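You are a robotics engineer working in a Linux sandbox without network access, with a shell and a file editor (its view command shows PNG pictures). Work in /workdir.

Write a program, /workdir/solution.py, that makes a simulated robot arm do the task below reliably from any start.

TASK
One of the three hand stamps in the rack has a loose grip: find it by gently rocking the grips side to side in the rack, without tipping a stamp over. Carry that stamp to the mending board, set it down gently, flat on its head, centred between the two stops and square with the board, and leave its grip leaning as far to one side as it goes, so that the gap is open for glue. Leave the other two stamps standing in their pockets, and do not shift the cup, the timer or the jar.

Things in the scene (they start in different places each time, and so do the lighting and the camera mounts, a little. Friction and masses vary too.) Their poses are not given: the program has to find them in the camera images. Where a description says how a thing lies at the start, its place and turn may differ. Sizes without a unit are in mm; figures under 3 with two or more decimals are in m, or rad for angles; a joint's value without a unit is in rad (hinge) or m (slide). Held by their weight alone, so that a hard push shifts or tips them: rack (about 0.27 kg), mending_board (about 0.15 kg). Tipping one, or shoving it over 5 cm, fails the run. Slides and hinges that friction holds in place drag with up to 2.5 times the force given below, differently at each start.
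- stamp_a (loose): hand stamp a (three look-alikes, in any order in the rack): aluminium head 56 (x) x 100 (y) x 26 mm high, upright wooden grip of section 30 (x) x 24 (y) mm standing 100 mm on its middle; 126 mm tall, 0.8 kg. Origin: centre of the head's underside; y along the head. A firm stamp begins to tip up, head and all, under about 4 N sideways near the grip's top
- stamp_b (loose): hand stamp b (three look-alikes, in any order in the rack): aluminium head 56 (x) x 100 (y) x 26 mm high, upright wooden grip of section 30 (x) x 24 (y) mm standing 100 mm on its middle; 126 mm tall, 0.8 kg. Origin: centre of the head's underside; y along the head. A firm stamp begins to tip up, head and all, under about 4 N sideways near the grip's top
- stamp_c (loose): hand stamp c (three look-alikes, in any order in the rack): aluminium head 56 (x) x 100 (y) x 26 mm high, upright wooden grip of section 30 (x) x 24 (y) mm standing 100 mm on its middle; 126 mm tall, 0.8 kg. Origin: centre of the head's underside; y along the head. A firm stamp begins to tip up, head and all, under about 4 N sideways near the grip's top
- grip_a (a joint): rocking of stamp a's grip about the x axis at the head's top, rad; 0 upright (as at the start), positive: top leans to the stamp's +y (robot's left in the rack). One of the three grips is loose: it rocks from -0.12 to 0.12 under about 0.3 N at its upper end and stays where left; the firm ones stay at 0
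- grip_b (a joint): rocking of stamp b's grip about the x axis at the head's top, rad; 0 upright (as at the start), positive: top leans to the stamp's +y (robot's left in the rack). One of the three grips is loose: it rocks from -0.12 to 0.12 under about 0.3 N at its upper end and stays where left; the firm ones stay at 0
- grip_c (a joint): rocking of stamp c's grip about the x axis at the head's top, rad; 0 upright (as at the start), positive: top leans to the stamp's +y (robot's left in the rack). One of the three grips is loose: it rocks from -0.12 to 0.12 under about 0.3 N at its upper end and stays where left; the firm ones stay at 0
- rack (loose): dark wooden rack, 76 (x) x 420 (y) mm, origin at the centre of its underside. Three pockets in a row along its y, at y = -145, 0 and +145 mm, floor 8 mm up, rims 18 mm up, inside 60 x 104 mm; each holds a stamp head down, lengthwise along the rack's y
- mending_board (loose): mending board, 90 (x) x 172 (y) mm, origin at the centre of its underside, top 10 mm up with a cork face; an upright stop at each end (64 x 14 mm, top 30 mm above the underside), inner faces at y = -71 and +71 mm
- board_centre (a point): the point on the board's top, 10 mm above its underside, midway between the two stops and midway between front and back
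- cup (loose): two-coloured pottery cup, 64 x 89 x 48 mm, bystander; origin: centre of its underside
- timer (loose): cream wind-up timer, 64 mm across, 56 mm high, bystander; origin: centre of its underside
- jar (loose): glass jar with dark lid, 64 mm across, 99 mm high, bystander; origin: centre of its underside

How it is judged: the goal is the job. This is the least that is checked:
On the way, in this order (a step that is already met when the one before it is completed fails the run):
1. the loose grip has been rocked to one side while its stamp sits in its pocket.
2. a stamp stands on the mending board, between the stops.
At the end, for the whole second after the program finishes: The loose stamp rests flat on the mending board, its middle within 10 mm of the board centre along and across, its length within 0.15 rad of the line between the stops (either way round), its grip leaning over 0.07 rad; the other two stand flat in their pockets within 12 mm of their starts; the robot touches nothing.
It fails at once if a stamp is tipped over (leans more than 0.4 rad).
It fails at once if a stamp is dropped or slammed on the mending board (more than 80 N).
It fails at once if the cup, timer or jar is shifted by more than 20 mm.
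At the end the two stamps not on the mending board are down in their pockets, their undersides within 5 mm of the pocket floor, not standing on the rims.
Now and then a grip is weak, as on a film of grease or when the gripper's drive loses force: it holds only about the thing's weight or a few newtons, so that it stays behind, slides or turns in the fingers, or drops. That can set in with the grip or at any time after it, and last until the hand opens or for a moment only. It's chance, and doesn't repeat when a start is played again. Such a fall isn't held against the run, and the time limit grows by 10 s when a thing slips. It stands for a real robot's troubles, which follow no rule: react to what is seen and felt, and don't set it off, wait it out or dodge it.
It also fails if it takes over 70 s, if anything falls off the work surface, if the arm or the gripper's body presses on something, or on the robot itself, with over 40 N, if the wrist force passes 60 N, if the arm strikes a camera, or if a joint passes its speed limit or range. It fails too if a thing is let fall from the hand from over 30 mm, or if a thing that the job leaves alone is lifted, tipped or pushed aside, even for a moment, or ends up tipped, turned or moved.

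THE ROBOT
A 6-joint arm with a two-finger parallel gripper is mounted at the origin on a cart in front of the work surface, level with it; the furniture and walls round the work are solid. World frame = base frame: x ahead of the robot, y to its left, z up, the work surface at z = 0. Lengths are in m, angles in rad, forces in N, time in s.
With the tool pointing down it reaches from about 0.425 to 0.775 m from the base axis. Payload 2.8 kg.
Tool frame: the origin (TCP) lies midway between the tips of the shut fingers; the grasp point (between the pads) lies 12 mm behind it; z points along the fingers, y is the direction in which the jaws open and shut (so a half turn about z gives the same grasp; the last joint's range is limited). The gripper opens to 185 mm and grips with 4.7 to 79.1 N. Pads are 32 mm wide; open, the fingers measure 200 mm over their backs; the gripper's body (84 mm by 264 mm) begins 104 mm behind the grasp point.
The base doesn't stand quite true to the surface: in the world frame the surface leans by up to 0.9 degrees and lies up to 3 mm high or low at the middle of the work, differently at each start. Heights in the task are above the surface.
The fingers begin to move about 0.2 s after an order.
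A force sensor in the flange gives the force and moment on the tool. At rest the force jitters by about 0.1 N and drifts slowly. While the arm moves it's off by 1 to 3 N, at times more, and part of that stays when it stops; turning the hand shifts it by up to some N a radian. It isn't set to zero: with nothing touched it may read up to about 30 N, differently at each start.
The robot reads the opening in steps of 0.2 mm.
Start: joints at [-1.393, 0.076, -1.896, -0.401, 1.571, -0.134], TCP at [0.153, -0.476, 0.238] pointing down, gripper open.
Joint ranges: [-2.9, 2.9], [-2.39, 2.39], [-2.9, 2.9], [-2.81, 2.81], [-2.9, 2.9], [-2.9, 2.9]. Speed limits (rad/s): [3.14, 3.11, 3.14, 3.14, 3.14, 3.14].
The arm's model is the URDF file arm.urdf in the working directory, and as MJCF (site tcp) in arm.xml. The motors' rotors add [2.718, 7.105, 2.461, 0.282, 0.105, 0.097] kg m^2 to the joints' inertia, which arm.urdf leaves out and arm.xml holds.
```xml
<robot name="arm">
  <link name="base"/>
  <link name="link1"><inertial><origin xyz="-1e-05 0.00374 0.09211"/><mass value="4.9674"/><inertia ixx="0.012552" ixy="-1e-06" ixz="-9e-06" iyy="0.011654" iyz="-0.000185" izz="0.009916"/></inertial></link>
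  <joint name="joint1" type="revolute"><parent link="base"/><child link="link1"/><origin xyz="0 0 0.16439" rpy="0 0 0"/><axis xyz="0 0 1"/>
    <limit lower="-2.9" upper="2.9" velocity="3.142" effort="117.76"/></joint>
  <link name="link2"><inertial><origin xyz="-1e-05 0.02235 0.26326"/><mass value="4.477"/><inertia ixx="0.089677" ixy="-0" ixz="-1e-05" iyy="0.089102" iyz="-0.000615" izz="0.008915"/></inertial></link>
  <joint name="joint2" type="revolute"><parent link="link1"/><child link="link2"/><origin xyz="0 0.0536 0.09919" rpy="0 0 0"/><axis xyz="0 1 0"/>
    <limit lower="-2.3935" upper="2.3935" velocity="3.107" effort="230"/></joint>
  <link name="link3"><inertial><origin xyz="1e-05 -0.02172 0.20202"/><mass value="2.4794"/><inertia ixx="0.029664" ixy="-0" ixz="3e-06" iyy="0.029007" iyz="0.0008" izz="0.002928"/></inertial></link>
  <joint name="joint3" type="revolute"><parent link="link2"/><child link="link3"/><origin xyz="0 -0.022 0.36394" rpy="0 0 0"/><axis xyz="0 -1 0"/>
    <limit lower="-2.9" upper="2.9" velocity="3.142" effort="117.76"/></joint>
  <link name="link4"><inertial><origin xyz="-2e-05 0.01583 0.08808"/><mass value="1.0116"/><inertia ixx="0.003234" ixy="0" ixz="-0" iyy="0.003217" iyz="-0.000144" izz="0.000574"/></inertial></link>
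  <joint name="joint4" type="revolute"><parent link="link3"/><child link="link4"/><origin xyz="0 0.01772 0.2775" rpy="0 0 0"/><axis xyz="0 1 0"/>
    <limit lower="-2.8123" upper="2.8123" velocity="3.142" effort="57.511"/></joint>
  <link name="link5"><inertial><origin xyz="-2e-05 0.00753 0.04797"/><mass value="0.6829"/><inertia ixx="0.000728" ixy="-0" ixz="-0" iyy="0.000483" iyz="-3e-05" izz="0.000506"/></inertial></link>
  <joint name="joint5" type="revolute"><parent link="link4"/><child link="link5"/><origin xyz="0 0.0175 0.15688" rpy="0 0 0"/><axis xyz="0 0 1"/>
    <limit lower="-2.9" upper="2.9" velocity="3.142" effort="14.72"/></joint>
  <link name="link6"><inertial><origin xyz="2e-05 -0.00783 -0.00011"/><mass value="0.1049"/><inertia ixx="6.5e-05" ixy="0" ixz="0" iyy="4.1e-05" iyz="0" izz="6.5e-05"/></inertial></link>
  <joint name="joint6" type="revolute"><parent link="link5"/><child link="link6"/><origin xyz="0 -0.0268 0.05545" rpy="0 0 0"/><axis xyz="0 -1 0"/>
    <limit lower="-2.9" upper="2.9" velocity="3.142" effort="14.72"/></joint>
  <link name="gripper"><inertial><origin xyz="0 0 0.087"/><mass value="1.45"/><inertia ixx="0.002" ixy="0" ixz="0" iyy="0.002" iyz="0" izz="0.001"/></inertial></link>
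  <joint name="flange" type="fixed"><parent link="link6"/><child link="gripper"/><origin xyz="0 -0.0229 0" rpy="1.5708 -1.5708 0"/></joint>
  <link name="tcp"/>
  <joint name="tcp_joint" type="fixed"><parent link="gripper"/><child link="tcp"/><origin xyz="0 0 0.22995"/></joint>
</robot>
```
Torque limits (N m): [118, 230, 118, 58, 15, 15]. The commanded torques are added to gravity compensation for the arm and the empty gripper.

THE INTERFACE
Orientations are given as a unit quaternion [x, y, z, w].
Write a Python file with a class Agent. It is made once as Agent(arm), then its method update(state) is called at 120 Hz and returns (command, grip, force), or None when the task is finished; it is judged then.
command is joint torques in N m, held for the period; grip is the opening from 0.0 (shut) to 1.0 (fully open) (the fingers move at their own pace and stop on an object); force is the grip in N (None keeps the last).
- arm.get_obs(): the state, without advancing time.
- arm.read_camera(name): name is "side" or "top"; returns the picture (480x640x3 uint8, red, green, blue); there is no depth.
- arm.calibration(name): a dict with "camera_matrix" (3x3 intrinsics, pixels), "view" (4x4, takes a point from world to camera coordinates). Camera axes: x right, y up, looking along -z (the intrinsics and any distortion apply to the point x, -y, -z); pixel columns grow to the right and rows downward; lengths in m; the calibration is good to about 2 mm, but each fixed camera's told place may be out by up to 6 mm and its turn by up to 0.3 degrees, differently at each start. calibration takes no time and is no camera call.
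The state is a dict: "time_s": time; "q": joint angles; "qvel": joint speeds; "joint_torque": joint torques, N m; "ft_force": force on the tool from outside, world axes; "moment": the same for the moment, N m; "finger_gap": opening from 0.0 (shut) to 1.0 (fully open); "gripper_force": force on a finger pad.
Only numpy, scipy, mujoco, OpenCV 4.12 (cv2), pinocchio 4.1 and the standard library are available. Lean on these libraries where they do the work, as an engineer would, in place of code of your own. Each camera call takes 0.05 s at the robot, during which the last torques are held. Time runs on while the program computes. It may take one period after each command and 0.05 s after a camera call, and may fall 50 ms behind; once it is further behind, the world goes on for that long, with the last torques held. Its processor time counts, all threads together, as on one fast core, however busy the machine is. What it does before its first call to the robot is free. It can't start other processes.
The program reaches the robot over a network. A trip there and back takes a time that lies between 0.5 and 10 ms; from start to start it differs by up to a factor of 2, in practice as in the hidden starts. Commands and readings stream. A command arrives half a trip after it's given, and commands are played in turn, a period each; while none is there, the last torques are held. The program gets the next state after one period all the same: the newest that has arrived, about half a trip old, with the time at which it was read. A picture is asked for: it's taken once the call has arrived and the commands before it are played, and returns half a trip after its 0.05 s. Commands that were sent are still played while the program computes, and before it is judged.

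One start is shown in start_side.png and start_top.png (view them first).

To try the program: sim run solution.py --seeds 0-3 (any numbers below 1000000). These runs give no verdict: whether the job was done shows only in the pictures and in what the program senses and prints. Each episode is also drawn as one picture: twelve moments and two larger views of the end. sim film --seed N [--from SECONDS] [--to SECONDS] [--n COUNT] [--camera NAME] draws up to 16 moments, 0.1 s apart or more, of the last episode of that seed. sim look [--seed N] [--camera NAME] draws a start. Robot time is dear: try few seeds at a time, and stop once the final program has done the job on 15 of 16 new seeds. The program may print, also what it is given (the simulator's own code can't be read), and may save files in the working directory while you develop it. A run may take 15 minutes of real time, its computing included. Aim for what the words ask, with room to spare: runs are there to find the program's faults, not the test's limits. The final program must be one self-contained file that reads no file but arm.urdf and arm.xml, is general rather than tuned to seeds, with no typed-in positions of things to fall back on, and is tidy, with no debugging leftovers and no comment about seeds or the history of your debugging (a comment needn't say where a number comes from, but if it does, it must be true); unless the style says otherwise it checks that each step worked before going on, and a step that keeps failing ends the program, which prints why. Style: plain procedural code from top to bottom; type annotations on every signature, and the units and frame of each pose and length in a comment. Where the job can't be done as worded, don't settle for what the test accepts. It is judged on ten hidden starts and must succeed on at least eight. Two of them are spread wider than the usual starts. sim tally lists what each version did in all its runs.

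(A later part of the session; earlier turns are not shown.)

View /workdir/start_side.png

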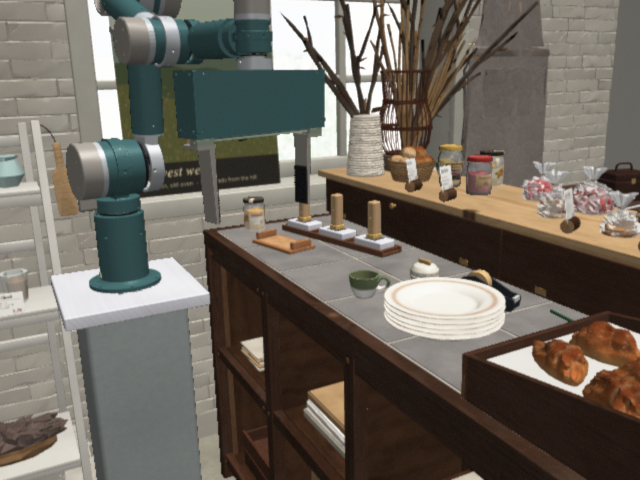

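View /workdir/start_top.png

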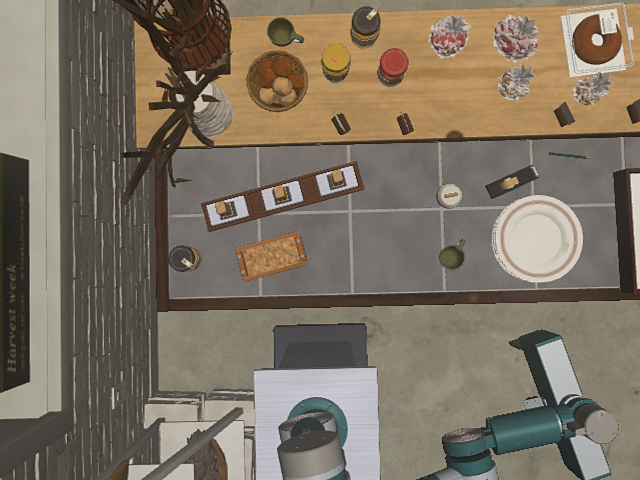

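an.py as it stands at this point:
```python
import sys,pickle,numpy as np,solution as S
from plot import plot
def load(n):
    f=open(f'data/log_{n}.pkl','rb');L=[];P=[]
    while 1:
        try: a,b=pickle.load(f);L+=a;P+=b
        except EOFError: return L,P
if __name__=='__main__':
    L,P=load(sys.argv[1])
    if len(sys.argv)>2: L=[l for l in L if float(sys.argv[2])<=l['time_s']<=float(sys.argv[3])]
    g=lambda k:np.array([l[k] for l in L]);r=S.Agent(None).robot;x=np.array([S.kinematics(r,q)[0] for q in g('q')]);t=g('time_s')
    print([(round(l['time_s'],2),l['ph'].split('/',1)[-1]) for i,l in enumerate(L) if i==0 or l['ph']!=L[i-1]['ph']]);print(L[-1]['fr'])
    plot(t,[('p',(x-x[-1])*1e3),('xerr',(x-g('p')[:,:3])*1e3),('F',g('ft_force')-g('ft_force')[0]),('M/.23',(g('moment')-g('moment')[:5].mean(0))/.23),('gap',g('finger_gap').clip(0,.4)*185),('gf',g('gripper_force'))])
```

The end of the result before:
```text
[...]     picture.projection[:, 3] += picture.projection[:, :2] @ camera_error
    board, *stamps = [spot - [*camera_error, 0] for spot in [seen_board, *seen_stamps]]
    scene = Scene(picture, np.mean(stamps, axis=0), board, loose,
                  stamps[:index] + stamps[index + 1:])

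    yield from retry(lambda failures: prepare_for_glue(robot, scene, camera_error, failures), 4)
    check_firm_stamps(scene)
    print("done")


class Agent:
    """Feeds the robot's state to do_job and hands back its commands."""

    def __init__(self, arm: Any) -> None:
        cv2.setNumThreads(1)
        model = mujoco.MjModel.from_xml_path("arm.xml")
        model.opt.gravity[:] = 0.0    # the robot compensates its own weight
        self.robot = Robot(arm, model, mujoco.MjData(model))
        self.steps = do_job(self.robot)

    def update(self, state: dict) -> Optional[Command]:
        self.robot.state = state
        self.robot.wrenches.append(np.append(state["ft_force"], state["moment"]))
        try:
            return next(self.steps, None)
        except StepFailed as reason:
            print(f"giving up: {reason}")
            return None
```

```bash
cd /workdir; sim run solution.py --seeds 1000-1007 | grep -v 'printed:' | sed 's/peaks (.*): //'
```

```text
seed 1000: ran (34.29 s)
  {'wrist_N': 8.13, 'joint_speed': 0.41}
    stamp 1 from the right: -0.3 mm of play
    stamp 2 from the right: 19.6 mm of play
    grip leaned by about 0.13 rad
    off the centre: 0.2 mm across, 0.9 mm along, 0.00 rad
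    the firm stamps are within 0.0 mm of their starts
    done
seed 1001: ran (36.33 s)
  {'wrist_N': 8.19, 'joint_speed': 0.44}
    stamp 1 from the right: -0.1 mm of play
    stamp 2 from the right: 20.1 mm of play
    grip leaned by about 0.12 rad
    off the centre: -0.8 mm across, 1.0 mm along, -0.00 rad
    the firm stamps are within 0.0 mm of their starts
    done
seed 1002: ran (27.98 s)
  {'wrist_N': 8.6, 'joint_speed': 0.42}
    stamp 1 from the right: 19.3 mm of play
    grip leaned by about 0.13 rad
    off the centre: 0.2 mm across, -0.1 mm along, -0.00 rad
    the firm stamps are within 0.0 mm of their starts
    done
seed 1003: ran (39.89 s)
  {'wrist_N': 9.09, 'joint_speed': 0.51}
    stamp 1 from the right: -0.2 mm of play
    stamp 2 from the right: -0.2 mm of play
    stamp 3 from the right: 19.3 mm of play
    grip leaned by about 0.12 rad
    off the centre: 0.2 mm across, 0.1 mm along, 0.00 rad
    the firm stamps are within 0.0 mm of their starts
    done
seed 1004: ran (40.15 s)
  {'wrist_N': 8.16, 'joint_speed': 0.51}
    stamp 1 from the right: -0.1 mm of play
    stamp 2 from the right: -0.2 mm of play
    stamp 3 from the right: 19.5 mm of play
    grip leaned by about 0.12 rad
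    off the centre: 1.2 mm across, -1.0 mm along, -0.00 rad
    the firm stamps are within 0.0 mm of their starts
    done
seed 1005: ran (37.67 s)
  {'wrist_N': 8.4, 'joint_speed': 0.57}
    stamp 1 from the right: -0.2 mm of play
    stamp 2 from the right: 20.1 mm of play
    grip leaned by about 0.12 rad
    off the centre: 2.2 mm across, -1.0 mm along, 0.01 rad
    the firm stamps are within 1.0 mm of their starts
    done
seed 1006: ran (30.56 s)
  {'wrist_N': 8.39, 'joint_speed': 0.5}
    stamp 1 from the right: 19.7 mm of play
    grip leaned by about 0.12 rad
    off the centre: -0.8 mm across, -0.0 mm along, 0.00 rad
    the firm stamps are within 0.0 mm of their starts
    done
seed 1007: ran (40.56 s)
  {'wrist_N': 9.18, 'joint_speed': 0.45}
    stamp 1 from the right: -0.2 mm of play
    stamp 2 from the right: -0.2 mm of play
    stamp 3 from the right: 20.0 mm of play
    grip leaned by about 0.13 rad
    off the centre: 0.2 mm across, 1.0 mm along, -0.00 rad
    the firm stamps are within 0.0 mm of their starts
    done
seed 1000 drawn, picture: /workdir/pics/film_37_1000.png
seed 1001 drawn, picture: /workdir/pics/film_37_1001.png
seed 1002 drawn, picture: /workdir/pics/film_37_1002.png
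seed 1003 drawn, picture: /workdir/pics/film_37_1003.png
seed 1004 drawn, picture: /workdir/pics/film_37_1004.png
seed 1005 drawn, picture: /workdir/pics/film_37_1005.png
seed 1006 drawn, picture: /workdir/pics/film_37_1006.png
seed 1007 drawn, picture: /workdir/pics/film_37_1007.png
8 run
```

```bash
cd /workdir; sim run solution.py --seeds 1008-1015 | grep -v 'printed:' | sed 's/peaks (.*): //'; sim tally; python3 -c "
import cv2,glob,numpy as np
ims=[cv2.resize(cv2.imread(glob.glob(f'pics/film_*_{s}.png')[0])[800:975,135:465],None,fx=1.5,fy=1.5,interpolation=cv2.INTER_CUBIC) for s in range(1000,1016)]
cv2.imwrite('m.png',np.vstack([np.hstack(ims[i:i+4]) for i in range(0,16,4)]))"
```

View /workdir/m.png

```text
seed 1008: ran (27.87 s)
  {'wrist_N': 8.05, 'joint_speed': 0.4}
    stamp 1 from the right: 19.3 mm of play
    grip leaned by about 0.12 rad
    off the centre: 0.2 mm across, -1.1 mm along, 0.01 rad
    the firm stamps are within 0.0 mm of their starts
    done
seed 1009: ran (41.79 s)
  {'wrist_N': 8.96, 'joint_speed': 0.43}
    stamp 1 from the right: -0.3 mm of play
    stamp 2 from the right: -0.3 mm of play
    stamp 3 from the right: 19.1 mm of play
    grip leaned by about 0.12 rad
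    off the centre: 0.1 mm across, -0.9 mm along, -0.00 rad
    the firm stamps are within 0.0 mm of their starts
    done
seed 1010: ran (43.43 s)
  {'wrist_N': 8.67, 'joint_speed': 0.42}
    stamp 1 from the right: -0.1 mm of play
    stamp 2 from the right: -0.2 mm of play
    stamp 3 from the right: 19.0 mm of play
    grip leaned by about 0.12 rad
    off the centre: 0.2 mm across, 0.8 mm along, -0.00 rad
    the firm stamps are within 1.0 mm of their starts
    done
seed 1011: ran (39.92 s)
  {'wrist_N': 8.92, 'joint_speed': 0.47}
    stamp 1 from the right: -0.2 mm of play
    stamp 2 from the right: -0.2 mm of play
    stamp 3 from the right: 19.1 mm of play
    grip leaned by about 0.12 rad
    off the centre: -0.8 mm across, 0.1 mm along, -0.00 rad
    the firm stamps are within 1.0 mm of their starts
    done
seed 1012: ran (34.97 s)
  {'wrist_N': 8.89, 'joint_speed': 0.48}
    stamp 1 from the right: -0.3 mm of play
    stamp 2 from the right: 19.0 mm of play
    grip leaned by about 0.13 rad
    off the centre: 1.3 mm across, 0.8 mm along, -0.01 rad
    the firm stamps are within 0.0 mm of their starts
    done
seed 1013: ran (29.21 s)
  {'wrist_N': 8.1, 'joint_speed': 0.43}
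    stamp 1 from the right: 20.6 mm of play
    grip leaned by about 0.12 rad
    off the centre: 0.2 mm across, -0.1 mm along, 0.00 rad
    the firm stamps are within 0.0 mm of their starts
    done
seed 1014: ran (35.5 s)
  {'wrist_N': 8.71, 'joint_speed': 0.49}
    stamp 1 from the right: -0.2 mm of play
    stamp 2 from the right: 20.2 mm of play
    grip leaned by about 0.13 rad
    off the centre: 1.1 mm across, 1.0 mm along, -0.00 rad
    the firm stamps are within 0.0 mm of their starts
    done
seed 1015: ran (34.41 s)
  {'wrist_N': 8.04, 'joint_speed': 0.43}
    stamp 1 from the right: -0.2 mm of play
    stamp 2 from the right: 19.2 mm of play
    grip leaned by about 0.12 rad
    off the centre: 0.2 mm across, 0.8 mm along, -0.00 rad
    the firm stamps are within 0.0 mm of their starts
    done
seed 1008 drawn, picture: /workdir/pics/film_45_1008.png
seed 1009 drawn, picture: /workdir/pics/film_45_1009.png
seed 1010 drawn, picture: /workdir/pics/film_45_1010.png
seed 1011 drawn, picture: /workdir/pics/film_45_1011.png
seed 1012 drawn, picture: /workdir/pics/film_45_1012.png
seed 1013 drawn, picture: /workdir/pics/film_45_1013.png
seed 1014 drawn, picture: /workdir/pics/film_45_1014.png
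seed 1015 drawn, picture: /workdir/pics/film_45_1015.png
8 run
version 1, cap.py: 6 runs, on seeds 0-5; peak wrist force 0 N, highest fall 0 mm, largest shift of a thing to be left alone 0 mm
version 2, exp1.py: 1 runs, on seeds 1; peak wrist force 2 N, highest fall 0 mm, largest shift of a thing to be left alone 0 mm
version 3, dev.py: 2 runs, on seeds 0-1; peak wrist force 9 N, highest fall 0 mm, largest shift of a thing to be left alone 0 mm
version 4, dev.py: 4 runs, on seeds 28-31; peak wrist force 11 N, highest fall 0 mm, largest shift of a thing to be left alone 1 mm
version 5, dev.py: 7 runs, on seeds 31-37; peak wrist force 9 N, highest fall 0 mm, largest shift of a thing to be left alone 0 mm
version 6, dev_pocket.py: 1 runs, on seeds 36; peak wrist force 8 N, highest fall 0 mm, largest shift of a thing to be left alone 0 mm
version 7, dev_board.py: 1 runs, on seeds 36; peak wrist force 9 N, highest fall 0 mm, largest shift of a thing to be left alone 0 mm
version 8, dev_rim.py: 1 runs, on seeds 34; peak wrist force 8 N, highest fall 0 mm, largest shift of a thing to be left alone 0 mm
version 9, dev_stop.py: 1 runs, on seeds 29; peak wrist force 19 N, highest fall 0 mm, largest shift of a thing to be left alone 0 mm
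version 10, dev.py: 5 runs, on seeds 6,46,92,171-172; peak wrist force 9 N, highest fall 0 mm, largest shift of a thing to be left alone 0 mm
version 11, solution.py as it stands: 16 runs, on seeds 1000-1015; peak wrist force 9 N, highest fall 0 mm, largest shift of a thing to be left alone 0 mm
```

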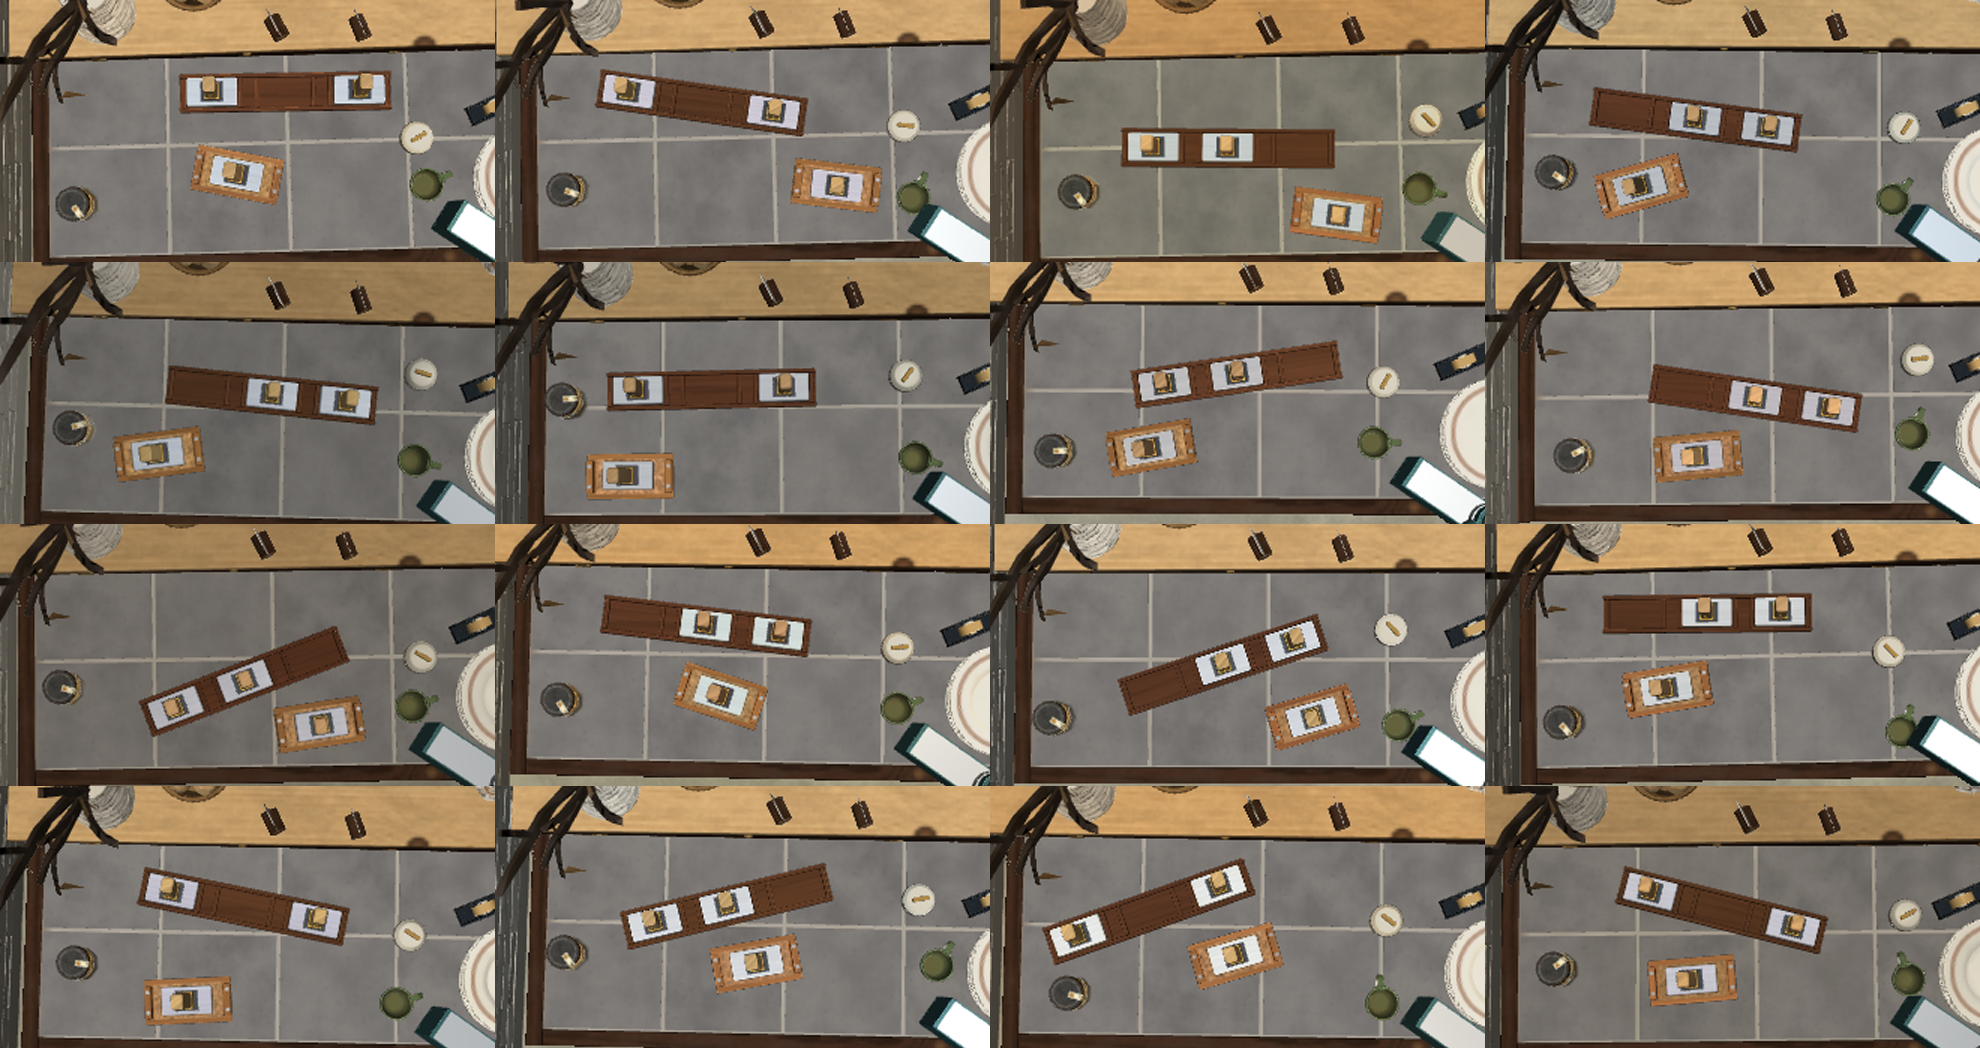

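```bash
cd /workdir; python3 -c "
from an import *;import cv2
class A:
    def __init__(s,im,c): s.im,s.c=im,c
    def calibration(s,n): return s.c
    def read_camera(s,n): return s.im
o=[]
for n in '569561 731462 620779 624674 506275 098289'.split():
    L,P=load(n);b=S.find_board(S.take_picture(A(*P[0][1:]),np.zeros(2)));p=S.take_picture(A(*P[-1][1:]),np.zeros(2));s=S.find_released_stamp(p,b)
    v=S.rectify(P[-1][1],p.projection,s,.135,(400,500),.0002)[...,::-1].copy()
    for y,c in((0,(0,0,255)),(60,(0,255,0))): cv2.rectangle(v,(190+y,125),(310+y,275),c)
    o.append(v)
cv2.imwrite('m.png',np.vstack([np.hstack(o[:3]),np.hstack(o[3:])]))"; mkdir -p scratch; mv cap.py exp1.py dev*.py ed*.py tv*.py ts.py an.py plot.py margins.py logtail.py inject.py out.txt m2.png data scratch/; rm -rf __pycache__; ls
```

View /workdir/m.png

```text
arm.urdf
arm.xml
m.png
pics
scratch
solution.py
start_side.png
start_top.png
```

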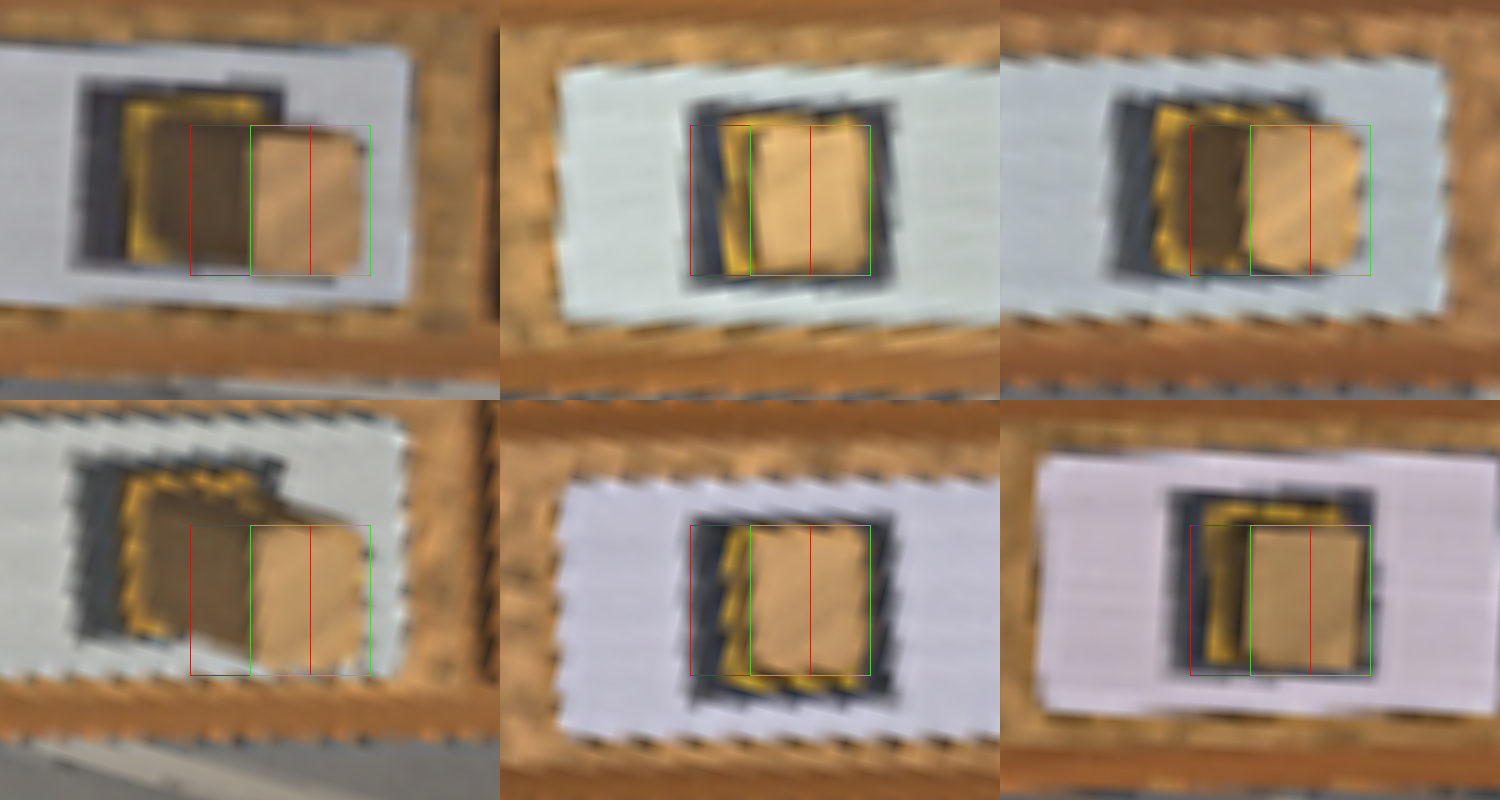

